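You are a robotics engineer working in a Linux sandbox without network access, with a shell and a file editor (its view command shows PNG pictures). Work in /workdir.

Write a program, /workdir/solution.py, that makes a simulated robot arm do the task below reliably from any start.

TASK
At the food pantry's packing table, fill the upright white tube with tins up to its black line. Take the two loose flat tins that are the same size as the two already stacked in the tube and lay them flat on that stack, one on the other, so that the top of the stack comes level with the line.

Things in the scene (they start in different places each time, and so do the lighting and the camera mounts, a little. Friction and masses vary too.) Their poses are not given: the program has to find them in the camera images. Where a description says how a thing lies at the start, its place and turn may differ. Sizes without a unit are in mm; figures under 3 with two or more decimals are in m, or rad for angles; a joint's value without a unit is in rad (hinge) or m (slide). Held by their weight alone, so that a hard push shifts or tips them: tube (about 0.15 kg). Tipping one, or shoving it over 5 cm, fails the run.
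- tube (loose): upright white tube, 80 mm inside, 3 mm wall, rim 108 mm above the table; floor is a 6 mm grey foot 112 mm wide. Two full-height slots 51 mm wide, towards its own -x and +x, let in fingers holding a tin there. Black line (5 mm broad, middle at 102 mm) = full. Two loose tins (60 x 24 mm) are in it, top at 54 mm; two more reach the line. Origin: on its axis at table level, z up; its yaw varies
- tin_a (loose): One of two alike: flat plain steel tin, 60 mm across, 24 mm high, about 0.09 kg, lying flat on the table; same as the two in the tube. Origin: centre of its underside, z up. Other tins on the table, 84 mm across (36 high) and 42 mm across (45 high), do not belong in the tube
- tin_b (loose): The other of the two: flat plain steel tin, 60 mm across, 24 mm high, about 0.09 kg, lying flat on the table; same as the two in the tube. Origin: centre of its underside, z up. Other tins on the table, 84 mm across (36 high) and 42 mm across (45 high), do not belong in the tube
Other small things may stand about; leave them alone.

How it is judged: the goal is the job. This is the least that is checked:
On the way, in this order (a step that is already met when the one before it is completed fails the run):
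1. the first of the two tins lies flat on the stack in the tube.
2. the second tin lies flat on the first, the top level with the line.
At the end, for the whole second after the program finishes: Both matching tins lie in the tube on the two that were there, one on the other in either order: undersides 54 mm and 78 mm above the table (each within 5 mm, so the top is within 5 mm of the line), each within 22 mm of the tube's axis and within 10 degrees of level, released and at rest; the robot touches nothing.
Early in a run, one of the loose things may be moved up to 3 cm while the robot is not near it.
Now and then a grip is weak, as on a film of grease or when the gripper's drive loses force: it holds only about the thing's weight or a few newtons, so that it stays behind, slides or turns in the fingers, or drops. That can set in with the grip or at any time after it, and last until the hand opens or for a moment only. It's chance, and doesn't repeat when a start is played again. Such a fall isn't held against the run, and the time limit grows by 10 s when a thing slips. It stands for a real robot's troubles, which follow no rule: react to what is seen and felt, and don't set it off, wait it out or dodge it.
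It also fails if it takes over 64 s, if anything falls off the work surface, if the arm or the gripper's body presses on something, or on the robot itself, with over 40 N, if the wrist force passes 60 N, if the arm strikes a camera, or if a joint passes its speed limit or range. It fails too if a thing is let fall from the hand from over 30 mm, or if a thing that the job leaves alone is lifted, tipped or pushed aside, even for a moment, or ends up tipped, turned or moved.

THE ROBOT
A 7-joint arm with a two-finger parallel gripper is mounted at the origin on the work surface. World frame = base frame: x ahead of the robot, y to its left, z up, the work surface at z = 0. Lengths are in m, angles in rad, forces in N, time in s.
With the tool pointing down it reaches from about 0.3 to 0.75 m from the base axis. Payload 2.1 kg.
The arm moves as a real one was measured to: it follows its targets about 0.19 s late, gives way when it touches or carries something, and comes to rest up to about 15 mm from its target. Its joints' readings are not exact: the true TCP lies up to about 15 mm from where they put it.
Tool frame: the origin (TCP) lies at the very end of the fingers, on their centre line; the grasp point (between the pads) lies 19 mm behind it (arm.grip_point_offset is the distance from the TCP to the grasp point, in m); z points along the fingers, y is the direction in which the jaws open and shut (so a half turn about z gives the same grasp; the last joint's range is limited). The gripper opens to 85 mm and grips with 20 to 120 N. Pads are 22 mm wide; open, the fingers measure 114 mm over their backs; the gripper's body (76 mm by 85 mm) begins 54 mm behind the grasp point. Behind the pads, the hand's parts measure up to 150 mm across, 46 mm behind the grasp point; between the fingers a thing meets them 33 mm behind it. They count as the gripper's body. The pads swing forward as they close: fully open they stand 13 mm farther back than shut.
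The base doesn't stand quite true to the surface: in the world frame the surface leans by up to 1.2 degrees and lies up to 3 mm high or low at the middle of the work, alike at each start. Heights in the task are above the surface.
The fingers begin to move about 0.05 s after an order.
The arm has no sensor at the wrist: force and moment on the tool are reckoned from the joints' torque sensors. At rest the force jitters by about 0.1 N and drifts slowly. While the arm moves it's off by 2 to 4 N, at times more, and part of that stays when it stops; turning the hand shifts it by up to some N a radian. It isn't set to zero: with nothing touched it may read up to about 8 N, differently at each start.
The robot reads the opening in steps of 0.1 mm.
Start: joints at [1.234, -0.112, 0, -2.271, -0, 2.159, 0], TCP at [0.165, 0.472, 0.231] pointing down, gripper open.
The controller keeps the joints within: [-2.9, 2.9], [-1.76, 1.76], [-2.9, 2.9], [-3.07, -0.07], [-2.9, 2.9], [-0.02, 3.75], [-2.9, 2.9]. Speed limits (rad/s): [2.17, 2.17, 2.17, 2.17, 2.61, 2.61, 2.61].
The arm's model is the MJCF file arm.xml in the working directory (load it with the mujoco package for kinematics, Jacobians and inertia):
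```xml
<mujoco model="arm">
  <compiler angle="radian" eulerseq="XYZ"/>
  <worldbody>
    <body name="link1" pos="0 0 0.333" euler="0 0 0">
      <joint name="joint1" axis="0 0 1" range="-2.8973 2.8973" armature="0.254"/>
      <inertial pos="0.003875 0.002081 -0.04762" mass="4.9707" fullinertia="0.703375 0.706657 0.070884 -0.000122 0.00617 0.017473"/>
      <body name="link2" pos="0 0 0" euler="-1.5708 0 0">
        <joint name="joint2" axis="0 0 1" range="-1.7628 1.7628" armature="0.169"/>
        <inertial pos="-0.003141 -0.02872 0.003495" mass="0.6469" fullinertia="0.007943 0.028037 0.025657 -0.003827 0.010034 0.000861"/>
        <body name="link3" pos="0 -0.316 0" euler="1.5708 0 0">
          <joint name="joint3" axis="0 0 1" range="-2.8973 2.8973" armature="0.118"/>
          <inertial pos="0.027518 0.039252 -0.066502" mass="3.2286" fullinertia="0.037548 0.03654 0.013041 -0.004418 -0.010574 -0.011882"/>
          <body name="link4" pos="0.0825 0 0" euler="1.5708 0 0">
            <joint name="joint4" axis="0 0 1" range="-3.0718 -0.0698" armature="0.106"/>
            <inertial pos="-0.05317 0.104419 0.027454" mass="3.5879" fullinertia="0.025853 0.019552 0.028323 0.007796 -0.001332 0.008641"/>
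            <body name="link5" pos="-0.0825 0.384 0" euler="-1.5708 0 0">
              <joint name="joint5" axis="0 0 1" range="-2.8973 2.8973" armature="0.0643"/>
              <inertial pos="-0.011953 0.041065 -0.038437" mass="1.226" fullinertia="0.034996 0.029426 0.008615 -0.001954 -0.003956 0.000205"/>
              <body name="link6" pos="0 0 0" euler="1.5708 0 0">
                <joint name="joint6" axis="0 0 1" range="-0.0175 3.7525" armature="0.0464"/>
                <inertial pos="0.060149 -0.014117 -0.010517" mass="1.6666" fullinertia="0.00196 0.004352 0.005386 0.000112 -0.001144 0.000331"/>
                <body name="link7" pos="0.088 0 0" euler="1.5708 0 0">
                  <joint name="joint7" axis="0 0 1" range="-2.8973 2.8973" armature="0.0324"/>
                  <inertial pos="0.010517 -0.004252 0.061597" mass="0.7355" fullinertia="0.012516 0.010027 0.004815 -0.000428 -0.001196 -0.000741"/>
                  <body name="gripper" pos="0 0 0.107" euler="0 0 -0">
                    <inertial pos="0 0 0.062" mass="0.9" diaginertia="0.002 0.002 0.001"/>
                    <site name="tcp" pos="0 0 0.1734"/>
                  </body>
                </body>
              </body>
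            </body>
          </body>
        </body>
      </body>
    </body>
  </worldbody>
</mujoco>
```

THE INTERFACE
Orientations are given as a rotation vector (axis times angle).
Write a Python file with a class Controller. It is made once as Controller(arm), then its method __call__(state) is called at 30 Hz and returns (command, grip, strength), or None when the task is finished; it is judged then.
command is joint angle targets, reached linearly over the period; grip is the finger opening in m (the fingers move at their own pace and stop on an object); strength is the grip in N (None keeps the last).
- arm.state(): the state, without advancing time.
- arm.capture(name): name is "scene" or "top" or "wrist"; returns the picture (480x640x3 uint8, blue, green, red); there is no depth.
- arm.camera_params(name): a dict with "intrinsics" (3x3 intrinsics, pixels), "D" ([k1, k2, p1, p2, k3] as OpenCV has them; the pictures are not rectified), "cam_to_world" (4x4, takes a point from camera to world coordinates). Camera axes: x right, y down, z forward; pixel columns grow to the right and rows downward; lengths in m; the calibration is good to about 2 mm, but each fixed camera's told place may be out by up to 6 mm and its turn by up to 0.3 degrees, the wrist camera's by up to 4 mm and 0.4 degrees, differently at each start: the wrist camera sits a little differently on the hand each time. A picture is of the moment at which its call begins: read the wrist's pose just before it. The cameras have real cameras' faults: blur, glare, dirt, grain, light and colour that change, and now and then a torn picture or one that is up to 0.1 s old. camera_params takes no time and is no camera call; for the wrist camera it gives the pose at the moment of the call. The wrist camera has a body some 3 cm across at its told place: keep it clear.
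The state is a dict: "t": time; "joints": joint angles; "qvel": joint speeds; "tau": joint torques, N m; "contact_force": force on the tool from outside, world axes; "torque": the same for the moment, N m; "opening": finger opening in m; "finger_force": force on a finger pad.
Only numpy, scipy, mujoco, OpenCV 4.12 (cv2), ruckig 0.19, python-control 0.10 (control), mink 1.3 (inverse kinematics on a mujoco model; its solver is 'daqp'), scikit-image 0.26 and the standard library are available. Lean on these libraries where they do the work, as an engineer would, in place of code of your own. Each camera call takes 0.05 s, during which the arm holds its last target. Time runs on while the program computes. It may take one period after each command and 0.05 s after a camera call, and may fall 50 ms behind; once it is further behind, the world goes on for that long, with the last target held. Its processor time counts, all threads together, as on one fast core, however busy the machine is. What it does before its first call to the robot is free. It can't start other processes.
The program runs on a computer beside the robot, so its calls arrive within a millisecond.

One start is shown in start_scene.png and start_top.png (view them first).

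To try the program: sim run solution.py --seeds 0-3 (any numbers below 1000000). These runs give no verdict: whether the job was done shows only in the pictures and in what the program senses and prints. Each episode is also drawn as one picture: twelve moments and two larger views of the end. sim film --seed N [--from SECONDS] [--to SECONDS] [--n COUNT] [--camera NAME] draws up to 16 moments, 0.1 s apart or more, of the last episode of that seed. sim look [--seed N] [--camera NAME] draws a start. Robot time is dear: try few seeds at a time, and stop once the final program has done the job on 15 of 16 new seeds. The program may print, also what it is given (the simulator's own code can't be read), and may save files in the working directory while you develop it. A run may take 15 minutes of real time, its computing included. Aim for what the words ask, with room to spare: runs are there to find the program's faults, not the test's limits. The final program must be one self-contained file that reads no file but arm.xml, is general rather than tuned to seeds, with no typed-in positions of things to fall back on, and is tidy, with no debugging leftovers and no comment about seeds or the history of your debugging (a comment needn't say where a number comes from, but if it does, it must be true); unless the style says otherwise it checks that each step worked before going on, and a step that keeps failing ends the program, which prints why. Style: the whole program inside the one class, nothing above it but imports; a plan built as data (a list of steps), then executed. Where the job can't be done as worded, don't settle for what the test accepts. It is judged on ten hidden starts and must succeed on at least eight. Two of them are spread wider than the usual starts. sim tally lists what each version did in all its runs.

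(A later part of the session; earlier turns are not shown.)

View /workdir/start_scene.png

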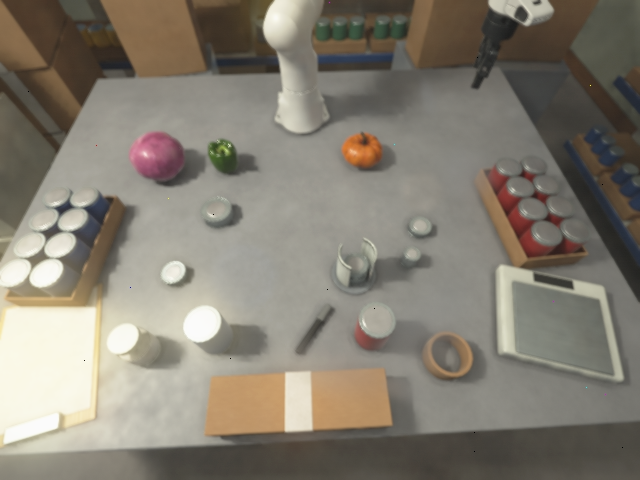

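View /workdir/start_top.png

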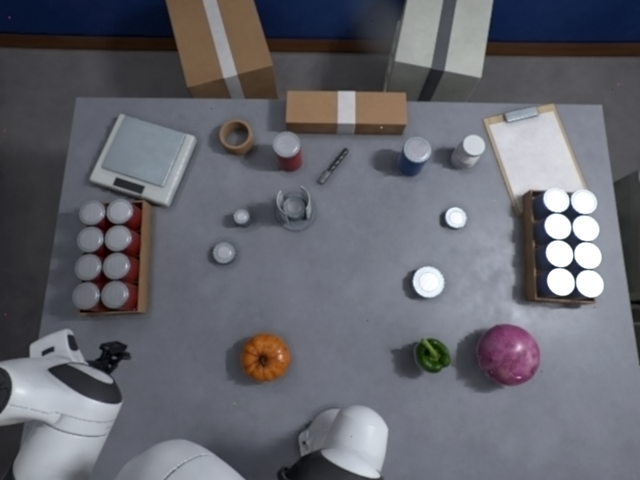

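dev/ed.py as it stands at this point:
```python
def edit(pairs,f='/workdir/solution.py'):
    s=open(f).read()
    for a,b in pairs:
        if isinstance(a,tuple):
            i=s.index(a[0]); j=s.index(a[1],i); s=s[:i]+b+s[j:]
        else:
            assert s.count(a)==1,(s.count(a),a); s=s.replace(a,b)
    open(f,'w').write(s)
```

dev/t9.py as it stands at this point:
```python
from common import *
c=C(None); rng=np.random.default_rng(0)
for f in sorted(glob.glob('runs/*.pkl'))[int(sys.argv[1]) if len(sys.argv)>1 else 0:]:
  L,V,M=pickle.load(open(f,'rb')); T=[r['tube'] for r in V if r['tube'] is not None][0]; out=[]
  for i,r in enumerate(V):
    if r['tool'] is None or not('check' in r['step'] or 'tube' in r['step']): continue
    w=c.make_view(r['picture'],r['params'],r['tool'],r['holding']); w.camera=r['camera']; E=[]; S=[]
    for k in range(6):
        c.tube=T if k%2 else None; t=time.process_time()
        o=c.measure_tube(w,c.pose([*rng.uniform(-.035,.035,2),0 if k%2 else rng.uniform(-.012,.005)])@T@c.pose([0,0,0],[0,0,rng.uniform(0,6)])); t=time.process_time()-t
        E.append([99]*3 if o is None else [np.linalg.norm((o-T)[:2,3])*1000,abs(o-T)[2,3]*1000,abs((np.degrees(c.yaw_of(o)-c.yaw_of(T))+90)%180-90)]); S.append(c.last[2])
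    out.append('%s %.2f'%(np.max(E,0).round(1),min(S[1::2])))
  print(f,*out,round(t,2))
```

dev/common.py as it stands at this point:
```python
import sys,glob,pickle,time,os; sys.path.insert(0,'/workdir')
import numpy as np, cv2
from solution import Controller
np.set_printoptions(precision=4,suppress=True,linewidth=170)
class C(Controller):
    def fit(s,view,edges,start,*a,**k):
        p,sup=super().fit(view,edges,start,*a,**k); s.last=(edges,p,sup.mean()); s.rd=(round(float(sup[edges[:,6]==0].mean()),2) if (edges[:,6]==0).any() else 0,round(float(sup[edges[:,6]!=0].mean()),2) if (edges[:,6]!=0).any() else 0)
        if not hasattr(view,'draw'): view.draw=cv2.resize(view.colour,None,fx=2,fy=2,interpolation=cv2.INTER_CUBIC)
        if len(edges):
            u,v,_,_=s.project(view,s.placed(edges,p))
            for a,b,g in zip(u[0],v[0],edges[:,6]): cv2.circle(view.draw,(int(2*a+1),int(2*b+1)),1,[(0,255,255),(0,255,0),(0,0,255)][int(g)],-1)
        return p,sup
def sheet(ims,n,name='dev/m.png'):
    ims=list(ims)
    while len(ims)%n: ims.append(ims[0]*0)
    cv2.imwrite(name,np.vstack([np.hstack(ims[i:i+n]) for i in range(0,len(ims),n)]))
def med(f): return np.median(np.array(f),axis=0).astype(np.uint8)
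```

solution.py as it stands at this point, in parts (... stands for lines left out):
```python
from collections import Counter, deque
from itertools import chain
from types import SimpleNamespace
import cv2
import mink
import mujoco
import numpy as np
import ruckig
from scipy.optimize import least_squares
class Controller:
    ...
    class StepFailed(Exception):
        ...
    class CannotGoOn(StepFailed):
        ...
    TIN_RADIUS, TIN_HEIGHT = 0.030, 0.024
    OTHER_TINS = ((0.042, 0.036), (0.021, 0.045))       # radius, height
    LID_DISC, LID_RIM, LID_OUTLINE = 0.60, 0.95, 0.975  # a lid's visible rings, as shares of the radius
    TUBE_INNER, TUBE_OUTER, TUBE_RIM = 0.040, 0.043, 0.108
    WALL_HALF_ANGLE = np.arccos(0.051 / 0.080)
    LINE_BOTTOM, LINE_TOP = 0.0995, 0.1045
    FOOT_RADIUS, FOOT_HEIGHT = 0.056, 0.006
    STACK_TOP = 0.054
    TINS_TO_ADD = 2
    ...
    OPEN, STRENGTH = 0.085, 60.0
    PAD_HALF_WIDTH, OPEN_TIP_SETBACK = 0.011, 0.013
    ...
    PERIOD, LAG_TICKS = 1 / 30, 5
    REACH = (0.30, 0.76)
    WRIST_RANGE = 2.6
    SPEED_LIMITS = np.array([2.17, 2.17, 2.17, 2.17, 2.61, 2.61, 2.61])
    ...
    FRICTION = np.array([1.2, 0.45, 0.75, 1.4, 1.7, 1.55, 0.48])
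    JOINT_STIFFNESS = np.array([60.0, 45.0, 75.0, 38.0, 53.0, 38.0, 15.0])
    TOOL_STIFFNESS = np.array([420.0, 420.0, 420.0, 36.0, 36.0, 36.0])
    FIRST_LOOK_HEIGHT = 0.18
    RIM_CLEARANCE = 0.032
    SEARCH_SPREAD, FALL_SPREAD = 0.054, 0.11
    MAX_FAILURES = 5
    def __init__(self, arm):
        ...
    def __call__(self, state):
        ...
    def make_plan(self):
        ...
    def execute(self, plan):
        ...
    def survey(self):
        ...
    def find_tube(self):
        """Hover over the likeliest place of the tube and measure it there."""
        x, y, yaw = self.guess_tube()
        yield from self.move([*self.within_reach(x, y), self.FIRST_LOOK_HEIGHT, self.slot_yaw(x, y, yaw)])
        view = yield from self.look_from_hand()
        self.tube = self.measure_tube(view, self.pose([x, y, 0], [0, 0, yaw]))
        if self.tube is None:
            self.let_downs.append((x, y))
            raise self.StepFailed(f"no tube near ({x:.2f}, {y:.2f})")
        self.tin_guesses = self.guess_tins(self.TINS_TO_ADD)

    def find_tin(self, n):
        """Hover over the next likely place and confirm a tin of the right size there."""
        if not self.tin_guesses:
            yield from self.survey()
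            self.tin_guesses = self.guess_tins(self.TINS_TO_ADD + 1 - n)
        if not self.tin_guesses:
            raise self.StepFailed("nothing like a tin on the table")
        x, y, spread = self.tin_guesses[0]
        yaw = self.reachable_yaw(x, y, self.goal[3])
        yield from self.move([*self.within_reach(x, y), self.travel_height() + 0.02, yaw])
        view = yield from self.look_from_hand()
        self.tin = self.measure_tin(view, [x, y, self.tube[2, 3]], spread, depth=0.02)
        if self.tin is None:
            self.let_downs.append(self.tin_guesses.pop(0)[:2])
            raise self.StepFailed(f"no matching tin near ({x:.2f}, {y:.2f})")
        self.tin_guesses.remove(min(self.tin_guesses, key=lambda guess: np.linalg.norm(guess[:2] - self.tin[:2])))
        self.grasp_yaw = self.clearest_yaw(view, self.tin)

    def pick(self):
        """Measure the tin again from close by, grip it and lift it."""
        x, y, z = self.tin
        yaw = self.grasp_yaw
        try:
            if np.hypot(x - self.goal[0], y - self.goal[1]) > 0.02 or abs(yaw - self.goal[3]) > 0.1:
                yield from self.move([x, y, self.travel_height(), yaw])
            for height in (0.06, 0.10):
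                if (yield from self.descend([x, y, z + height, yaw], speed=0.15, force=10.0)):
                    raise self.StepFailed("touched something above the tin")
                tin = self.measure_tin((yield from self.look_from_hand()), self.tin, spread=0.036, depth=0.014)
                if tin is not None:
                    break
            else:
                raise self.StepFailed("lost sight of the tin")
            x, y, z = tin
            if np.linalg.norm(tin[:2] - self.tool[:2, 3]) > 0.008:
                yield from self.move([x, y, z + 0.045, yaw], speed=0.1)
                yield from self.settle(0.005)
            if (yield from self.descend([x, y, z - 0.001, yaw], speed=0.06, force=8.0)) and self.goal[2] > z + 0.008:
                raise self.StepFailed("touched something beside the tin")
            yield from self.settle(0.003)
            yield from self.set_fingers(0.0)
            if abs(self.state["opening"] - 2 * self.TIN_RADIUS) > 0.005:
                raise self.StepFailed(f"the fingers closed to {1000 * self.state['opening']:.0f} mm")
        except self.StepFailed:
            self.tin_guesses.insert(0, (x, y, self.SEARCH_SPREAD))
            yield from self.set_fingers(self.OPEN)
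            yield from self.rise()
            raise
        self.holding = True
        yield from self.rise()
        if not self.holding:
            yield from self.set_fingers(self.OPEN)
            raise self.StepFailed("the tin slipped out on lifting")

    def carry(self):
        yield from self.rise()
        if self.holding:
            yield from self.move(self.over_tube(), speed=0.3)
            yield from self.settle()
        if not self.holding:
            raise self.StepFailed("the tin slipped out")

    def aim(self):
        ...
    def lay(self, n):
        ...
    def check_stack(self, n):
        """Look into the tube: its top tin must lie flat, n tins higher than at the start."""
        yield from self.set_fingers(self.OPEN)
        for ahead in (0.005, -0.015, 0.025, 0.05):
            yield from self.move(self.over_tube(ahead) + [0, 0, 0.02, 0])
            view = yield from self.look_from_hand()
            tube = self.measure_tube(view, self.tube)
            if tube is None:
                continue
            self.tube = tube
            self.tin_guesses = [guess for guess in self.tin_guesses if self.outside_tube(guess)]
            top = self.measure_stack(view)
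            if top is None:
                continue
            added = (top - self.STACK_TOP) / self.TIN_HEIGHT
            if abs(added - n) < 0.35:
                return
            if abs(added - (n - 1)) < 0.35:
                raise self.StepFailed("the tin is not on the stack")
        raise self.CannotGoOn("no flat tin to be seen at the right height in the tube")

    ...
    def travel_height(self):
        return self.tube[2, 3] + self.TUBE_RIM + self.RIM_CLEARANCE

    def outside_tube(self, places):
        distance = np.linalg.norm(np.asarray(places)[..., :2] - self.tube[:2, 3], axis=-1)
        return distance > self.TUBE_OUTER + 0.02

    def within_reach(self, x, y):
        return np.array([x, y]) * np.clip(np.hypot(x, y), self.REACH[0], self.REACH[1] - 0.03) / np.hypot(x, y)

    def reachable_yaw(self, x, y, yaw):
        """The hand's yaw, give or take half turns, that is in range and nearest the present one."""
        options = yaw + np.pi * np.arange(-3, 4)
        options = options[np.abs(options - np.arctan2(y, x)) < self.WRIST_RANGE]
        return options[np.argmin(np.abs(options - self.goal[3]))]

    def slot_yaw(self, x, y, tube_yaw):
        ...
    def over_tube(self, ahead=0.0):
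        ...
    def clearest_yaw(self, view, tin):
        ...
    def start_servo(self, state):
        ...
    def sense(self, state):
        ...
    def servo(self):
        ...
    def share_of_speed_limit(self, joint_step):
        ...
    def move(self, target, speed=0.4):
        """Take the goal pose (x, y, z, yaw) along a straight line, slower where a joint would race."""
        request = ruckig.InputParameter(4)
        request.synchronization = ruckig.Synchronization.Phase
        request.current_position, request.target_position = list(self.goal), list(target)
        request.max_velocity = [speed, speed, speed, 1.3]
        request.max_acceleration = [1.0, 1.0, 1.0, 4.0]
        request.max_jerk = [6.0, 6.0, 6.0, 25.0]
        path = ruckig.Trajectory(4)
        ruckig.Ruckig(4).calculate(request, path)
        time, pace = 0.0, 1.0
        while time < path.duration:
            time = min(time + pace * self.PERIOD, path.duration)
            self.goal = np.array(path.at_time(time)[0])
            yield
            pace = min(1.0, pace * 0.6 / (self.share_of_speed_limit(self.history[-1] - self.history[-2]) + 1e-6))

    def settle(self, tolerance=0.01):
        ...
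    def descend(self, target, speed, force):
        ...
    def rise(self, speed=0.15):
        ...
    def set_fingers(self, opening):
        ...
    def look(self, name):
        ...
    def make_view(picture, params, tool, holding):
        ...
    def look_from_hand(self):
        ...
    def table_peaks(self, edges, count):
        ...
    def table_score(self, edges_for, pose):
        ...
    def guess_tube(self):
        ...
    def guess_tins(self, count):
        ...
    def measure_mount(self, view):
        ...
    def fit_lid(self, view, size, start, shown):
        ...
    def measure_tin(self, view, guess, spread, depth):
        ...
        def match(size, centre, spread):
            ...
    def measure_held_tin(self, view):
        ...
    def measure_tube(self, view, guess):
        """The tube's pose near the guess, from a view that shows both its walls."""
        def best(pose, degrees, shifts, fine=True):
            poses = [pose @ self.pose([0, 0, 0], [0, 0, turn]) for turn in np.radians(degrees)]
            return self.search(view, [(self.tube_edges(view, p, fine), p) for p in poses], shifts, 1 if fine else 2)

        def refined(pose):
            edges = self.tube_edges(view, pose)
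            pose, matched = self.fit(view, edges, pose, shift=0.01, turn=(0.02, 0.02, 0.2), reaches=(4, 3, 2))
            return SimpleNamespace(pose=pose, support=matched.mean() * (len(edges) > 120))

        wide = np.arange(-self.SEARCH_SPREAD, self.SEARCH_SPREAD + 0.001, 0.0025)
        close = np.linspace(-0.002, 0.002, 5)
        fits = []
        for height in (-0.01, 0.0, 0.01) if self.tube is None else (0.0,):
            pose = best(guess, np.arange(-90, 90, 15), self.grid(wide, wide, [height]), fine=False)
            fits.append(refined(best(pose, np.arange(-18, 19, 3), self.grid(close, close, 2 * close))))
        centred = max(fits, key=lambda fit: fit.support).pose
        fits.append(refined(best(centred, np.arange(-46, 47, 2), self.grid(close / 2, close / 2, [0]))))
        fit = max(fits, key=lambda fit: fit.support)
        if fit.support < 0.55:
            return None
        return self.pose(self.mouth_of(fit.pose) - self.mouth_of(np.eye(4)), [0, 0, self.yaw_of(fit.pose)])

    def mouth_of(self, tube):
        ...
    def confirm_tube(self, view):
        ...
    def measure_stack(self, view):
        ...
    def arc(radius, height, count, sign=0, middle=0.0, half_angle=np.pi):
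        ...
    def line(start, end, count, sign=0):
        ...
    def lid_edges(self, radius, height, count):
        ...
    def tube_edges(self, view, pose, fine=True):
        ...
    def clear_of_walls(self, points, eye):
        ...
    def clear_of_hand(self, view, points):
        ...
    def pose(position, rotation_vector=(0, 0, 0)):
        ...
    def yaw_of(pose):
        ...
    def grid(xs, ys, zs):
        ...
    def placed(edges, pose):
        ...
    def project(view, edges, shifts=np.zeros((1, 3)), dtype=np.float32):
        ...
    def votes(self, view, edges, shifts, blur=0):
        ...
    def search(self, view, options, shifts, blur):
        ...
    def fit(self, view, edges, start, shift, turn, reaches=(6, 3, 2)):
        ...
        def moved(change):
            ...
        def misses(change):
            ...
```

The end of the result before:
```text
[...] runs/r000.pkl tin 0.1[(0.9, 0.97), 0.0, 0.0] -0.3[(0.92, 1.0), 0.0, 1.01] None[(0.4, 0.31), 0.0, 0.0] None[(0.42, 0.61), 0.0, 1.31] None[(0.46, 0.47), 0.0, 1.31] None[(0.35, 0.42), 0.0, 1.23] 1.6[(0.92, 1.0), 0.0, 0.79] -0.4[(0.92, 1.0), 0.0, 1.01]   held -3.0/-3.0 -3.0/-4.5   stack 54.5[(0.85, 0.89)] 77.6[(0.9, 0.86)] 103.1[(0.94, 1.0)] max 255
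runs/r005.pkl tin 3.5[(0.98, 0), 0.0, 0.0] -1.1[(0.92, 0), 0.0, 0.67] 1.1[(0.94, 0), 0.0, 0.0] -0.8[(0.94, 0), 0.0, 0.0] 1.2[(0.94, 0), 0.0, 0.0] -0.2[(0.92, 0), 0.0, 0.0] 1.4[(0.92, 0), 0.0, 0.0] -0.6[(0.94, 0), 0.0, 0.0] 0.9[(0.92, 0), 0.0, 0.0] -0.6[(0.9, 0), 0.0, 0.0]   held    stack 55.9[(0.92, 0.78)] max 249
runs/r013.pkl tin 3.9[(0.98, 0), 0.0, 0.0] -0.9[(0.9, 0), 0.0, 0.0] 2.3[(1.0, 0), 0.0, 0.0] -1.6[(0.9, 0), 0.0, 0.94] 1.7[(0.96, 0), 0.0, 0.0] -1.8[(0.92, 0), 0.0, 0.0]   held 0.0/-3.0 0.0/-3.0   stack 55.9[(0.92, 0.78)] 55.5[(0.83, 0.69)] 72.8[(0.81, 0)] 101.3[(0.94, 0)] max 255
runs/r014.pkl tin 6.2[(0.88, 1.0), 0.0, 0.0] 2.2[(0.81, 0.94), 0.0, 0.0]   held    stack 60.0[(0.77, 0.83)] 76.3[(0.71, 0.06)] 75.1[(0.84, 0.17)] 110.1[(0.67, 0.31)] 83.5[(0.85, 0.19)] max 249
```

```bash
cd /workdir; cat > dev/e9.py <<'E'
from ed import edit
edit([
("for height in (-0.01, 0.0, 0.01) if","for height in np.linspace(-0.014, 0.014, 5) if"),
(("    def within_reach","    def reachable_yaw"),""),
("[*self.within_reach(x, y), self.FIRST","[x, y, self.FIRST"),
("[*self.within_reach(x, y), self.travel","[x, y, self.travel"),
("        request = ruckig.InputParameter(4)\n","        target = np.array(target)\n        target[:2] *= min(1.0, self.REACH[1] / np.linalg.norm(target[:2]))\n        request = ruckig.InputParameter(4)\n"),
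("            self.tin_guesses = [guess for guess in self.tin_guesses if self.outside_tube(guess)]\n",""),
("            if abs(added - n) < 0.35:\n","            if abs(added - n) < 0.35:\n                self.tin_guesses = [guess for guess in self.tin_guesses if self.outside_tube(guess)]\n"),
('''        if self.holding:
            yield from self.move(self.over_tube(), speed=0.3)
            yield from self.settle()
''','''        yield from self.move(self.over_tube(), speed=0.3)
        yield from self.settle()
'''),
('''    def carry(self):
''','''    def carry(self):
        """Bring the tin over the tube."""
'''),
])
E
cd dev; python e9.py; cd ..; python dev/t9.py | awk '{print}' | grep -E "\[ ?[3-9]|\[[0-9]{2}"; cat solution.py; awk 'length>120' solution.py
```

```text
runs/r012.pkl [5.4 9.5 2.8] 0.81 [0.2 0.6 0. ] 0.81 [1.8 0.2 0.1] 0.91 [0.2 0.5 0. ] 0.82 0.23
from collections import Counter, deque
from itertools import chain
from types import SimpleNamespace

import cv2
import mink
import mujoco
import numpy as np
import ruckig
from scipy.optimize import least_squares


class Controller:
    """Lays the two matching tins on the stack in the slotted tube.

    The fixed cameras suggest where things are; the wrist camera confirms and measures each
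    of them just before the hand goes there. Every measurement matches a model of a thing's
    edges to the picture. An edge model is an array with one row per sample: point (3),
    tangent (3), sign (+1: brighter to the left of the tangent, -1: darker, 0: either).
    Steps are generators that yield once per control period. Units: m, rad, N, s.
    """

    class StepFailed(Exception):
        """A step's check did not pass."""

    class CannotGoOn(StepFailed):
        """A failure that trying again will not mend."""

    # The things
    TIN_RADIUS, TIN_HEIGHT = 0.030, 0.024
    OTHER_TINS = ((0.042, 0.036), (0.021, 0.045))       # radius, height
    LID_DISC, LID_RIM, LID_OUTLINE = 0.60, 0.95, 0.975  # a lid's visible rings, as shares of the radius
    TUBE_INNER, TUBE_OUTER, TUBE_RIM = 0.040, 0.043, 0.108
    WALL_HALF_ANGLE = np.arccos(0.051 / 0.080)
    LINE_BOTTOM, LINE_TOP = 0.0995, 0.1045
    FOOT_RADIUS, FOOT_HEIGHT = 0.056, 0.006
    STACK_TOP = 0.054
    TINS_TO_ADD = 2

    # The hand
    OPEN, STRENGTH = 0.085, 60.0
    PAD_HALF_WIDTH, OPEN_TIP_SETBACK = 0.011, 0.013

    # The arm
    PERIOD, LAG_TICKS = 1 / 30, 5
    REACH = (0.30, 0.76)
    WRIST_RANGE = 2.6
    SPEED_LIMITS = np.array([2.17, 2.17, 2.17, 2.17, 2.61, 2.61, 2.61])
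    # Joint friction and the drive's springs, fitted to a recorded motion
    FRICTION = np.array([1.2, 0.45, 0.75, 1.4, 1.7, 1.55, 0.48])
    JOINT_STIFFNESS = np.array([60.0, 45.0, 75.0, 38.0, 53.0, 38.0, 15.0])
    TOOL_STIFFNESS = np.array([420.0, 420.0, 420.0, 36.0, 36.0, 36.0])

    FIRST_LOOK_HEIGHT = 0.18
    RIM_CLEARANCE = 0.032
    SEARCH_SPREAD, FALL_SPREAD = 0.054, 0.11
    MAX_FAILURES = 5

    def __init__(self, arm):
        self.arm = arm
        self.model = mujoco.MjModel.from_xml_path("arm.xml")
        self.measured = mink.Configuration(self.model)
        self.wanted = mink.Configuration(self.model)
        self.tool_task = mink.FrameTask("tcp", "site", 1.0, 0.5, lm_damping=1e-3)
        self.elbow_task = mink.PostureTask(self.model, cost=[0, 0, 0.02, 0, 0, 0, 0])
        self.elbow_task.set_target(np.zeros(7))

        self.state = None
        self.grip = self.OPEN
        self.holding = False
        self.mount_errors = []
        self.tin_guesses = []  # x, y and how far around it to search
        self.let_downs = []    # places where the wrist camera did not find what was guessed
        self.table_views = self.tube = self.tin = self.grasp_yaw = self.held = None
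        self.routine = self.execute(self.make_plan())

    def __call__(self, state):
        if self.state is None:
            self.start_servo(state)
        self.sense(state)
        try:
            next(self.routine)
        except StopIteration:
            return None
        return self.servo(), self.grip, self.STRENGTH

    # ------------------------------------------------------------------ plan

    def make_plan(self):
        """Rows of (name, action, arguments, step to go to if it fails)."""
        plan = [("survey", self.survey, (), "survey"),
                ("find tube", self.find_tube, (), "survey")]
        for n in range(1, self.TINS_TO_ADD + 1):
            find, check = f"find tin {n}", f"check stack {n}"
            plan += [(find, self.find_tin, (n,), find),
                     (f"pick tin {n}", self.pick, (), find),
                     (f"carry tin {n}", self.carry, (), check),
                     (f"aim tin {n}", self.aim, (), f"carry tin {n}"),
                     (f"lay tin {n}", self.lay, (n,), f"carry tin {n}"),
                     (check, self.check_stack, (n,), find)]
        return plan

    def execute(self, plan):
        names = [step[0] for step in plan]
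        failures = Counter()
        index = 0
        while index < len(plan):
            name, action, arguments, fallback = plan[index]
            try:
                yield from action(*arguments)
                index += 1
            except self.StepFailed as reason:
                failures[name] += 1
                print(f"{self.state['t']:.1f} s: '{name}' failed: {reason}")
                if failures[name] >= self.MAX_FAILURES or isinstance(reason, self.CannotGoOn):
                    print(f"Giving up at '{name}': {reason}")
                    return
                index = names.index(fallback)
        print(f"{self.state['t']:.1f} s: the tube is filled to the line.")

    # ----------------------------------------------------------------- steps

    def survey(self):
        """Take the fixed cameras' pictures with the arm out of their way."""
        yield from self.move(self.home)
        self.table_views = [self.look("top"), self.look("scene")]

    def find_tube(self):
        """Hover over the likeliest place of the tube and measure it there."""
        x, y, yaw = self.guess_tube()
        yield from self.move([x, y, self.FIRST_LOOK_HEIGHT, self.slot_yaw(x, y, yaw)])
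        view = yield from self.look_from_hand()
        self.tube = self.measure_tube(view, self.pose([x, y, 0], [0, 0, yaw]))
        if self.tube is None:
            self.let_downs.append((x, y))
            raise self.StepFailed(f"no tube near ({x:.2f}, {y:.2f})")
        self.tin_guesses = self.guess_tins(self.TINS_TO_ADD)

    def find_tin(self, n):
        """Hover over the next likely place and confirm a tin of the right size there."""
        if not self.tin_guesses:
            yield from self.survey()
            self.tin_guesses = self.guess_tins(self.TINS_TO_ADD + 1 - n)
        if not self.tin_guesses:
            raise self.StepFailed("nothing like a tin on the table")
        x, y, spread = self.tin_guesses[0]
        yaw = self.reachable_yaw(x, y, self.goal[3])
        yield from self.move([x, y, self.travel_height() + 0.02, yaw])
        view = yield from self.look_from_hand()
        self.tin = self.measure_tin(view, [x, y, self.tube[2, 3]], spread, depth=0.02)
        if self.tin is None:
            self.let_downs.append(self.tin_guesses.pop(0)[:2])
            raise self.StepFailed(f"no matching tin near ({x:.2f}, {y:.2f})")
        self.tin_guesses.remove(min(self.tin_guesses, key=lambda guess: np.linalg.norm(guess[:2] - self.tin[:2])))
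        self.grasp_yaw = self.clearest_yaw(view, self.tin)

    def pick(self):
        """Measure the tin again from close by, grip it and lift it."""
        x, y, z = self.tin
        yaw = self.grasp_yaw
        try:
            if np.hypot(x - self.goal[0], y - self.goal[1]) > 0.02 or abs(yaw - self.goal[3]) > 0.1:
                yield from self.move([x, y, self.travel_height(), yaw])
            for height in (0.06, 0.10):
                if (yield from self.descend([x, y, z + height, yaw], speed=0.15, force=10.0)):
                    raise self.StepFailed("touched something above the tin")
                tin = self.measure_tin((yield from self.look_from_hand()), self.tin, spread=0.036, depth=0.014)
                if tin is not None:
                    break
            else:
                raise self.StepFailed("lost sight of the tin")
            x, y, z = tin
            if np.linalg.norm(tin[:2] - self.tool[:2, 3]) > 0.008:
                yield from self.move([x, y, z + 0.045, yaw], speed=0.1)
                yield from self.settle(0.005)
            if (yield from self.descend([x, y, z - 0.001, yaw], speed=0.06, force=8.0)) and self.goal[2] > z + 0.008:
                raise self.StepFailed("touched something beside the tin")
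            yield from self.settle(0.003)
            yield from self.set_fingers(0.0)
            if abs(self.state["opening"] - 2 * self.TIN_RADIUS) > 0.005:
                raise self.StepFailed(f"the fingers closed to {1000 * self.state['opening']:.0f} mm")
        except self.StepFailed:
            self.tin_guesses.insert(0, (x, y, self.SEARCH_SPREAD))
            yield from self.set_fingers(self.OPEN)
            yield from self.rise()
            raise
        self.holding = True
        yield from self.rise()
        if not self.holding:
            yield from self.set_fingers(self.OPEN)
            raise self.StepFailed("the tin slipped out on lifting")

    def carry(self):
        """Bring the tin over the tube."""
        yield from self.rise()
        yield from self.move(self.over_tube(), speed=0.3)
        yield from self.settle()
        if not self.holding:
            raise self.StepFailed("the tin slipped out")

    def aim(self):
        """Measure tube and held tin in one picture, and bring the tin over the tube's axis."""
        view = yield from self.look_from_hand()
        if not self.holding:
            raise self.StepFailed("the tin slipped out")
        tube = self.confirm_tube(view)
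        if tube is None:
            yield from self.move(self.over_tube(ahead=0.1) + [0, 0, 0.02, 0], speed=0.2)
            tube = self.measure_tube((yield from self.look_from_hand()), self.tube)
        if tube is None:
            raise self.StepFailed("cannot see the tube")
        self.tube, self.held = tube, self.measure_held_tin(view)
        yield from self.move(self.over_tube(ahead=-self.held.offset) + [0, 0, self.held.drop - 0.012, 0], speed=0.15)
        yield from self.settle(0.002)

    def lay(self, n):
        """Lower the tin until it is felt to touch the stack, let go and withdraw."""
        x, y, _, yaw = self.goal
        rest = self.tube[2, 3] + self.STACK_TOP + (n - 1) * self.TIN_HEIGHT
        highest = rest + max(self.held.drop, 0.0)
        for height, speed, force in ((highest + 0.008, 0.06, 8.0), (rest - 0.012, 0.02, 3.5)):
            if self.holding and (yield from self.descend([x, y, height, yaw], speed, force)):
                if self.goal[2] > highest + 0.015:
                    raise self.StepFailed("the tin caught on something above the stack")
                break
        yield from self.set_fingers(self.OPEN)
        yield from self.rise(speed=0.09)

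    def check_stack(self, n):
        """Look into the tube: its top tin must lie flat, n tins higher than at the start."""
        yield from self.set_fingers(self.OPEN)
        for ahead in (0.005, -0.015, 0.025, 0.05):
            yield from self.move(self.over_tube(ahead) + [0, 0, 0.02, 0])
            view = yield from self.look_from_hand()
            tube = self.measure_tube(view, self.tube)
            if tube is None:
                continue
            self.tube = tube
            top = self.measure_stack(view)
            if top is None:
                continue
            added = (top - self.STACK_TOP) / self.TIN_HEIGHT
            if abs(added - n) < 0.35:
                self.tin_guesses = [guess for guess in self.tin_guesses if self.outside_tube(guess)]
                return
            if abs(added - (n - 1)) < 0.35:
                raise self.StepFailed("the tin is not on the stack")
        raise self.CannotGoOn("no flat tin to be seen at the right height in the tube")

    # ---------------------------------------------------------- where to go

    def travel_height(self):
        return self.tube[2, 3] + self.TUBE_RIM + self.RIM_CLEARANCE

    def outside_tube(self, places):
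        distance = np.linalg.norm(np.asarray(places)[..., :2] - self.tube[:2, 3], axis=-1)
        return distance > self.TUBE_OUTER + 0.02

    def reachable_yaw(self, x, y, yaw):
        """The hand's yaw, give or take half turns, that is in range and nearest the present one."""
        options = yaw + np.pi * np.arange(-3, 4)
        options = options[np.abs(options - np.arctan2(y, x)) < self.WRIST_RANGE]
        return options[np.argmin(np.abs(options - self.goal[3]))]

    def slot_yaw(self, x, y, tube_yaw):
        return self.reachable_yaw(x, y, tube_yaw + np.pi / 2)

    def over_tube(self, ahead=0.0):
        """Hand over the tube with the fingers in line with the slots, shifted along the tool's x."""
        x, y = self.tube[:2, 3]
        yaw = self.slot_yaw(x, y, self.yaw_of(self.tube))
        return np.array([x + ahead * np.cos(yaw), y + ahead * np.sin(yaw), self.travel_height(), yaw])

    def clearest_yaw(self, view, tin):
        """The grasp that keeps fingers, knuckles and camera farthest from the tin's neighbours."""
        lab = cv2.GaussianBlur(cv2.cvtColor(view.colour, cv2.COLOR_BGR2LAB), (0, 0), 1.5)
        contrast = cv2.morphologyEx(lab, cv2.MORPH_GRADIENT, np.ones((5, 5))).max(axis=2)
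        clutter = cv2.dilate((contrast > 16).astype(np.float32), np.ones((9, 9)))
        fingers = self.grid(np.linspace(-0.02, 0.02, 5), np.r_[-0.085:-0.049:0.007, 0.05:0.086:0.007], [0, 0.04])
        camera = self.grid(np.linspace(-0.1, -0.06, 3), np.linspace(-0.02, 0.02, 3), [0])
        yaws = self.goal[3] + np.radians(np.arange(-90, 91, 15))
        yaws = yaws[np.abs(yaws - np.arctan2(tin[1], tin[0])) < self.WRIST_RANGE]
        costs = []
        for yaw in yaws:
            points = np.vstack([fingers, camera]) @ self.pose(tin, [0, 0, yaw])[:3, :3].T + tin
            u, v, _, _ = self.project(view, np.hstack([points, np.ones((len(points), 4))]))
            seen = np.where(self.clear_of_hand(view, points), cv2.remap(clutter, u, v, cv2.INTER_NEAREST)[0], 0.1)
            costs.append(seen.mean() + np.mean(~self.outside_tube(points)) + 0.04 * abs(yaw - self.goal[3]))
        return yaws[np.argmin(costs)]

    # ---------------------------------------------------------------- motion

    def start_servo(self, state):
        joints = np.array(state["joints"])
        self.wanted.update(joints)
        tool = self.wanted.get_transform_frame_to_world("tcp", "site").as_matrix()
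        self.home = np.r_[tool[:3, 3], self.yaw_of(tool)]
        self.goal = self.home.copy()
        self.history = deque([joints] * self.LAG_TICKS, maxlen=self.LAG_TICKS)
        self.expected, self.command = joints.copy(), joints.copy()
        self.integral, self.direction = np.zeros(7), np.zeros(7)
        self.forces = deque(maxlen=3)

    def sense(self, state):
        self.state = state
        self.measured.update(np.array(state["joints"]))
        self.tool = self.measured.get_transform_frame_to_world("tcp", "site").as_matrix()
        twist = self.measured.get_frame_jacobian("tcp", "site") @ state["qvel"]
        self.speed = np.linalg.norm(twist[:3]) + 0.2 * np.linalg.norm(twist[3:])
        self.forces.append(state["contact_force"][2])
        if self.holding and state["opening"] < 2 * self.TIN_RADIUS - 0.008:
            self.holding = False
            self.tin_guesses.insert(0, (*self.tool[:2, 3], self.FALL_SPREAD))

    def servo(self):
< truncated lines 317-506 >
...           edges = self.arc(self.LID_OUTLINE * size[0], size[1], 48)
        visible = shown(self.placed(edges, start)[:, :3])
        if visible.mean() < 0.6:
            return start, 0.0
        edges = edges[visible]
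        pose, matched = self.fit(view, edges, start, shift=0.03, turn=(0.005, 0.005, 0))
        rim, disc = (matched[part].sum() / max(part.sum(), 1) for part in (edges[:, 6] == 0, edges[:, 6] != 0))
        return pose, (rim + 0.5 * disc) * (rim > 0.65 or (rim > 0.5 and disc > 0.7))

    def measure_tin(self, view, guess, spread, depth):
        """Centre of the underside of a matching tin lying flat near the guess, within depth of its height."""
        def match(size, centre, spread):
            span = np.arange(-spread, spread + 0.001, 0.002)
            shifts = self.grid(span, span, [-depth / 2, 0, depth / 2])
            shifts = shifts[self.outside_tube(centre + shifts)]
            if not len(shifts):
                return centre, 0.0
            pose = self.search(view, [(self.lid_edges(*size, 32), self.pose(centre))], shifts, blur=2)
            pose, evidence = self.fit_lid(view, size, pose, lambda points: self.clear_of_hand(view, points))
            return pose[:3, 3], evidence * (abs(pose[2, 3] - guess[2]) < depth)

        tin, evidence = match((self.TIN_RADIUS, self.TIN_HEIGHT), np.array(guess), spread)
        rival = max(match(size, np.r_[tin[:2], guess[2]], 0.016)[1] for size in self.OTHER_TINS)
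        return tin if evidence > rival else None

    def measure_held_tin(self, view):
        """The held tin's offset along the tool's x, and how far it hangs below the TCP.

        It counts as lying as it was gripped unless a shifted or turned model fits clearly better.
        """
        half = self.TIN_HEIGHT / 2
        edges = np.vstack([self.lid_edges(self.TIN_RADIUS, half, 48),
                           self.arc(self.LID_RIM * self.TIN_RADIUS, -half, 20, 0, np.pi, np.radians(50))])
        upright = view.tool @ np.diag([1.0, -1.0, -1.0, 1.0])
        shifts = self.grid(np.linspace(-0.012, 0.012, 25), [0], np.linspace(-0.018, 0.006, 17))
        options = []
        for tilt in np.radians(np.arange(-40, 41, 5)):
            model = self.placed(edges, upright @ self.pose([0, 0, half], [0, tilt, 0]))
            scores = self.votes(view, model, shifts @ upright[:3, :3].T, blur=2)
            scores -= 0.15 * abs(tilt) + 6 * np.linalg.norm(shifts, axis=1)
            options.append((scores.max(), tilt, *shifts[scores.argmax()]))
        _, tilt, offset, _, lift = max(options)
        return SimpleNamespace(offset=offset, drop=half * (np.cos(tilt) - 1) + self.TIN_RADIUS * abs(np.sin(tilt)) - lift)

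    def measure_tube(self, view, guess):
        """The tube's pose near the guess, from a view that shows both its walls."""
        def best(pose, degrees, shifts, fine=True):
            poses = [pose @ self.pose([0, 0, 0], [0, 0, turn]) for turn in np.radians(degrees)]
            return self.search(view, [(self.tube_edges(view, p, fine), p) for p in poses], shifts, 1 if fine else 2)

        def refined(pose):
            edges = self.tube_edges(view, pose)
            pose, matched = self.fit(view, edges, pose, shift=0.01, turn=(0.02, 0.02, 0.2), reaches=(4, 3, 2))
            return SimpleNamespace(pose=pose, support=matched.mean() * (len(edges) > 120))

        wide = np.arange(-self.SEARCH_SPREAD, self.SEARCH_SPREAD + 0.001, 0.0025)
        close = np.linspace(-0.002, 0.002, 5)
        fits = []
        for height in np.linspace(-0.014, 0.014, 5) if self.tube is None else (0.0,):
            pose = best(guess, np.arange(-90, 90, 15), self.grid(wide, wide, [height]), fine=False)
            fits.append(refined(best(pose, np.arange(-18, 19, 3), self.grid(close, close, 2 * close))))
        centred = max(fits, key=lambda fit: fit.support).pose
        fits.append(refined(best(centred, np.arange(-46, 47, 2), self.grid(close / 2, close / 2, [0]))))
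        fit = max(fits, key=lambda fit: fit.support)
        if fit.support < 0.55:
            return None
        return self.pose(self.mouth_of(fit.pose) - self.mouth_of(np.eye(4)), [0, 0, self.yaw_of(fit.pose)])

    def mouth_of(self, tube):
        """The centre of the tube at its line: the part seen best, whatever lean a fit gives the rest."""
        return (tube @ [0, 0, self.LINE_BOTTOM, 1])[:3]

    def confirm_tube(self, view):
        """The tube's place, refined from the part that shows past a held tin; None if it has moved."""
        span = np.linspace(-0.012, 0.012, 25)
        edges = self.tube_edges(view, self.tube)
        pose = self.search(view, [(edges, self.tube)], self.grid(span, span, [0]), blur=0)
        pose, matched = self.fit(view, edges, pose, shift=(0.01, 0.01, 0), turn=(0.01, 0.01, 0), reaches=(3, 2))
        shift = self.mouth_of(pose) - self.mouth_of(self.tube)
        return self.pose(shift) @ self.tube if matched.mean() > 0.62 and np.linalg.norm(shift) < 0.006 else None

    def measure_stack(self, view):
        """Height of the top of the stack above the table, if its top tin lies flat."""
        span = np.linspace(-0.02, 0.02, 27)
        heights = self.STACK_TOP + np.arange(-0.006, self.TINS_TO_ADD * self.TIN_HEIGHT + 0.007, 0.006)
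        size, tube_frame = (self.TIN_RADIUS, 0.0), np.linalg.inv(self.tube)
        pose = self.search(view, [(self.lid_edges(*size, 40), self.tube)], self.grid(span, span, heights), blur=1)
        pose, evidence = self.fit_lid(view, size, pose, lambda points: self.clear_of_walls(
            points @ tube_frame[:3, :3].T + tube_frame[:3, 3], (tube_frame @ view.camera)[:3, 3]))
        return pose[2, 3] - self.tube[2, 3] if evidence > 0 else None

    # ----------------------------------------------------------- edge models

    @staticmethod
    def arc(radius, height, count, sign=0, middle=0.0, half_angle=np.pi):
        angle = middle + half_angle * (2 * np.arange(count) + 1 - count) / count
        cos, sin, one = np.cos(angle), np.sin(angle), np.ones(count)
        return np.column_stack([radius * cos, radius * sin, height * one, -sin, cos, 0 * one, sign * one])

    @staticmethod
    def line(start, end, count, sign=0):
        along = np.subtract(end, start)
        points = start + np.outer((np.arange(count) + 0.5) / count, along)
        return np.hstack([points, np.tile(np.r_[along / np.linalg.norm(along), sign], (count, 1))])

    def lid_edges(self, radius, height, count):
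        return np.vstack([self.arc(self.LID_RIM * radius, height, count),
                          self.arc(self.LID_DISC * radius, height, 3 * count // 4, 1)])

    def tube_edges(self, view, pose, fine=True):
        """The tube's edges that the view shows; the coarse model keeps only the rim and the foot."""
        inner, outer, rim, half = self.TUBE_INNER, self.TUBE_OUTER, self.TUBE_RIM, self.WALL_HALF_ANGLE
        eye = (np.linalg.inv(pose) @ view.camera)[:3, 3]
        count = 18 if fine else 9
        parts = [self.arc(self.FOOT_RADIUS, self.FOOT_HEIGHT, 3 * count)]
        for middle in (-np.pi / 2, np.pi / 2):
            if fine:
                parts += [self.arc(outer, rim, count, 1, middle, half), self.arc(inner, rim, count, -1, middle, half)]
            for radius, outward in ((outer, 1), (inner, -1)):
                top = self.arc(radius, self.LINE_TOP, count, outward, middle, half)
                bottom = self.arc(radius, self.LINE_BOTTOM, count, -outward, middle, half)
                sight = eye - top[:, :3]
                facing = outward * np.sum(sight[:, :2] * top[:, :2], axis=1) / radius / np.linalg.norm(sight, axis=1)
                if fine:
                    parts += [top[facing > 0.15], bottom[facing > 0.15]]
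                else:
                    parts += [self.arc(radius, rim - 0.002, count, outward, middle, half)]
            for end in (-1, 1):
                ray = np.array([np.cos(middle + end * half), np.sin(middle + end * half), 0])
                parts.append(self.line(inner * ray + [0, 0, rim], outer * ray + [0, 0, rim], 3 if fine else 1, -end))
                if fine:
                    parts += [self.line(r * ray + [0, 0, 0.06], r * ray + [0, 0, 0.098], 4) for r in (inner, outer)]
        edges = np.vstack(parts)
        edges = edges[self.clear_of_walls(edges[:, :3], eye)]
        return edges if view.tool is None else edges[self.clear_of_hand(view, self.placed(edges, pose)[:, :3])]

    def clear_of_walls(self, points, eye):
        """Which points (in the tube's frame) the tube's walls do not hide from the eye."""
        sight = eye - points
        radius = (self.TUBE_INNER + self.TUBE_OUTER) / 2
        a = np.sum(sight[:, :2] ** 2, axis=1) + 1e-12
        b = np.sum(sight[:, :2] * points[:, :2], axis=1)
        discriminant = b * b - a * (np.sum(points[:, :2] ** 2, axis=1) - radius ** 2)
        hidden = np.zeros(len(points), bool)
        for root in (-1, 1):
            share = (-b + root * np.sqrt(np.abs(discriminant))) / a
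            hit = points + share[:, None] * sight
            hidden |= ((discriminant > 0) & (hit[:, 2] > points[:, 2] + 0.012) & (hit[:, 2] < self.TUBE_RIM)
                       & (np.abs(hit[:, 0]) < radius * np.sin(self.WALL_HALF_ANGLE)))
        return ~hidden

    def clear_of_hand(self, view, points):
        """Which world points the fingers, the palm and a held tin do not hide from the wrist camera."""
        eye = (view.camera[:3, 3] - view.tool[:3, 3]) @ view.tool[:3, :3]
        sight = (points - view.camera[:3, 3]) @ view.tool[:3, :3]
        x, y, _ = (eye + sight * (-self.OPEN_TIP_SETBACK - eye[2]) / sight[:, 2:]).T
        if view.holding:
            return (x < -self.PAD_HALF_WIDTH - 0.002) & (np.hypot(x, y) > self.TIN_RADIUS + 0.003)
        return (x < -self.PAD_HALF_WIDTH - 0.002) | ((np.abs(y) < self.OPEN / 2 - 0.003) & (x < 0.035))

    # -------------------------------------------------------------- matching

    @staticmethod
    def pose(position, rotation_vector=(0, 0, 0)):
        matrix = np.eye(4)
        matrix[:3, :3] = cv2.Rodrigues(np.array(rotation_vector, float))[0]
        matrix[:3, 3] = position
        return matrix

    @staticmethod
    def yaw_of(pose):
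        return np.arctan2(pose[1, 0], pose[0, 0])

    @staticmethod
    def grid(xs, ys, zs):
        return np.stack(np.meshgrid(xs, ys, zs, indexing="ij"), axis=-1).reshape(-1, 3)

    @staticmethod
    def placed(edges, pose):
        return np.hstack([edges[:, :3] @ pose[:3, :3].T + pose[:3, 3], edges[:, 3:6] @ pose[:3, :3].T, edges[:, 6:]])

    @staticmethod
    def project(view, edges, shifts=np.zeros((1, 3)), dtype=np.float32):
        """Pixels and leftward unit normals of world edges, one row for each shift of the model."""
        matrix = view.intrinsics @ view.camera[:3, :3].T
        point, tangent, shift = ((vectors @ matrix.T).astype(dtype) for vectors in
                                 (edges[:, :3] - view.camera[:3, 3], edges[:, 3:6], shifts))
        depth = point[:, 2] + shift[:, 2:]
        u, v = (point[:, 0] + shift[:, :1]) / depth, (point[:, 1] + shift[:, 1:2]) / depth
        nu, nv = tangent[:, 1] - v * tangent[:, 2], u * tangent[:, 2] - tangent[:, 0]
        length = np.sqrt(nu * nu + nv * nv) + 1e-6
        return u, v, nu / length, nv / length

    def votes(self, view, edges, shifts, blur=0):
        """Agreement, up to 1, of the picture's edges with the model for each shift of it."""
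        if blur not in view.fields:
            field = cv2.GaussianBlur(view.gradient, (0, 0), blur) * (1 + blur) ** 0.5 if blur else view.gradient
            strongest = cv2.dilate(field[..., 0] ** 2 + field[..., 1] ** 2, np.ones((3 + 2 * blur, 3 + 2 * blur)))
            view.fields[blur] = field / np.sqrt(strongest + 1)[..., None]
        sign, scores = edges[:, 6].astype(np.float32), []
        for batch in np.array_split(shifts, len(shifts) // 1000 + 1):
            u, v, nu, nv = self.project(view, edges, batch)
            gu, gv = cv2.split(cv2.remap(view.fields[blur], u, v, cv2.INTER_LINEAR))
            across, along = gu * nu + gv * nv, gu * nv - gv * nu
            scores.append(np.where(sign == 0, across ** 2 - along ** 2, sign * across * np.abs(across)).mean(axis=1))
        return np.concatenate(scores)

    def search(self, view, options, shifts, blur):
        """The best pose among the (edges, pose) options, each tried at every shift."""
        best_score, best = -np.inf, options[0][1]
        for edges, pose in options:
            if len(edges):
                scores = self.votes(view, self.placed(edges, pose), shifts, blur)
                if scores.max() > best_score:
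                    best_score, best = scores.max(), self.pose(shifts[scores.argmax()]) @ pose
        return best

    def fit(self, view, edges, start, shift, turn, reaches=(6, 3, 2)):
        """Refine a pose on the nearest picture edges; also tells which samples of the model lie on one.

        shift and turn (about the model's axes) say how far the pose may well be from the start;
        reaches say how many pixels to search across each edge in each round.
        """
        if not len(edges):
            return start, np.zeros(1, bool)
        spread = np.r_[np.broadcast_to(shift, 3), turn]
        rows, sign = np.arange(len(edges)), edges[:, 6:]

        def moved(change):
            return start @ self.pose(*np.split(change * spread, 2))

        def misses(change):
            pu, pv, _, _ = self.project(view, self.placed(edges, moved(change)), dtype=float)
            return (pu[0] - u) * nu + (pv[0] - v) * nv - offset

        change = np.zeros(6)
        for reach in reaches:
            u, v, nu, nv = (a[0] for a in self.project(view, self.placed(edges, moved(change))))
            steps = np.arange(-reach - 0.5, reach + 0.6, 0.25, dtype=np.float32)
            samples = cv2.remap(view.gradient, u[:, None] + np.outer(nu, steps), v[:, None] + np.outer(nv, steps),
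                                cv2.INTER_CUBIC)
            across = samples[..., 0] * nu[:, None] + samples[..., 1] * nv[:, None]
            across = np.where(sign == 0, np.abs(across), sign * across)
            crest = (across >= np.roll(across, 1, axis=1)) & (across > np.roll(across, -1, axis=1))
            crest &= (np.abs(steps) <= reach) & (across > 0.75 * np.linalg.norm(samples, axis=2))
            strength = np.where(crest, across, 0.0)
            best = np.argmax(np.sqrt(strength) * (1 - 0.4 * (steps / reach) ** 2), axis=1)
            offset, found = steps[best], strength[rows, best] > 1.0
            change = least_squares(lambda c: np.r_[found * misses(c), 2 * c], change, loss="cauchy", max_nfev=8).x
        tolerance = max(1.5, 0.0009 * view.intrinsics[0, 0] / np.linalg.norm(start[:3, 3] - view.camera[:3, 3]))
        return moved(change), found & (np.abs(misses(change)) < tolerance)
        return SimpleNamespace(offset=offset, drop=half * (np.cos(tilt) - 1) + self.TIN_RADIUS * abs(np.sin(tilt)) - lift)
```

```bash
cd /workdir; cat > dev/t11.py <<'E'
from common import *
c=C(None); rng=np.random.default_rng(3)
L,V,M=pickle.load(open('runs/r012.pkl','rb')); T=[r['tube'] for r in V if r['tube'] is not None][0]
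r=V[2]; w=c.make_view(r['picture'],r['params'],r['tool'],r['holding']); w.camera=r['camera']
for k in range(24):
    S=[]
    def f(*a,**k):
        p,m=Controller.fit(c,*a,**k); S.append((round(float(m.mean()),2),round(float(p[2,3]-T[2,3])*1000))); return p,m
    c.fit=f; c.tube=None; dz=rng.uniform(-.012,.005)
    o=c.measure_tube(w,c.pose([*rng.uniform(-.035,.035,2),dz])@T@c.pose([0,0,0],[0,0,rng.uniform(0,6)]))
    if abs(o-T)[2,3]>.002 or k<3: print(round(dz,4),(o-T)[:3,3],S)
ims=[]
for f in sorted(glob.glob('runs/*.pkl')):
  L,V,M=pickle.load(open(f,'rb'))
  for r in V:
    if 'find tin' in r['step'] and r['tool'] is not None:
        w=c.make_view(r['picture'],r['params'],r['tool'],False); w.camera=r['camera']; c.tube=r['tube']; c.goal=r['goal']; t=c.measure_tin(w,[*r['goal'][:2],c.tube[2,3]],.11,.02)
        if t is None: continue
        y=c.clearest_yaw(w,t); P=c.pose(t,[0,0,y]); im=w.colour
        for e in (c.line([0,-.075,.0],[0,.075,.0],20),c.arc(.015,0,12)+[-.073,0,0,0,0,0,0]):
            u,v,_,_=c.project(w,c.placed(e,P))
            for a,b in zip(u[0],v[0]): cv2.circle(im,(int(a),int(b)),4,(0,255,0),-1)
        ims.append(cv2.resize(im,(320,240),interpolation=cv2.INTER_AREA))
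sheet(ims[:36],6)
E
python dev/t11.py
```

View /workdir/dev/m.png

```text
-0.0105 [-0.      0.     -0.0001] [(0.45, -19), (0.48, -19), (0.52, -14), (0.81, 0), (0.81, 0), (0.82, 0)]
-0.0104 [-0. -0.  0.] [(0.47, -19), (0.36, -20), (0.51, -13), (0.81, 0), (0.81, 0), (0.81, 0)]
0.0005 [-0.      0.0001 -0.0001] [(0.3, -16), (0.43, -8), (0.81, 0), (0.65, 10), (0.65, 10), (0.82, 0)]
```

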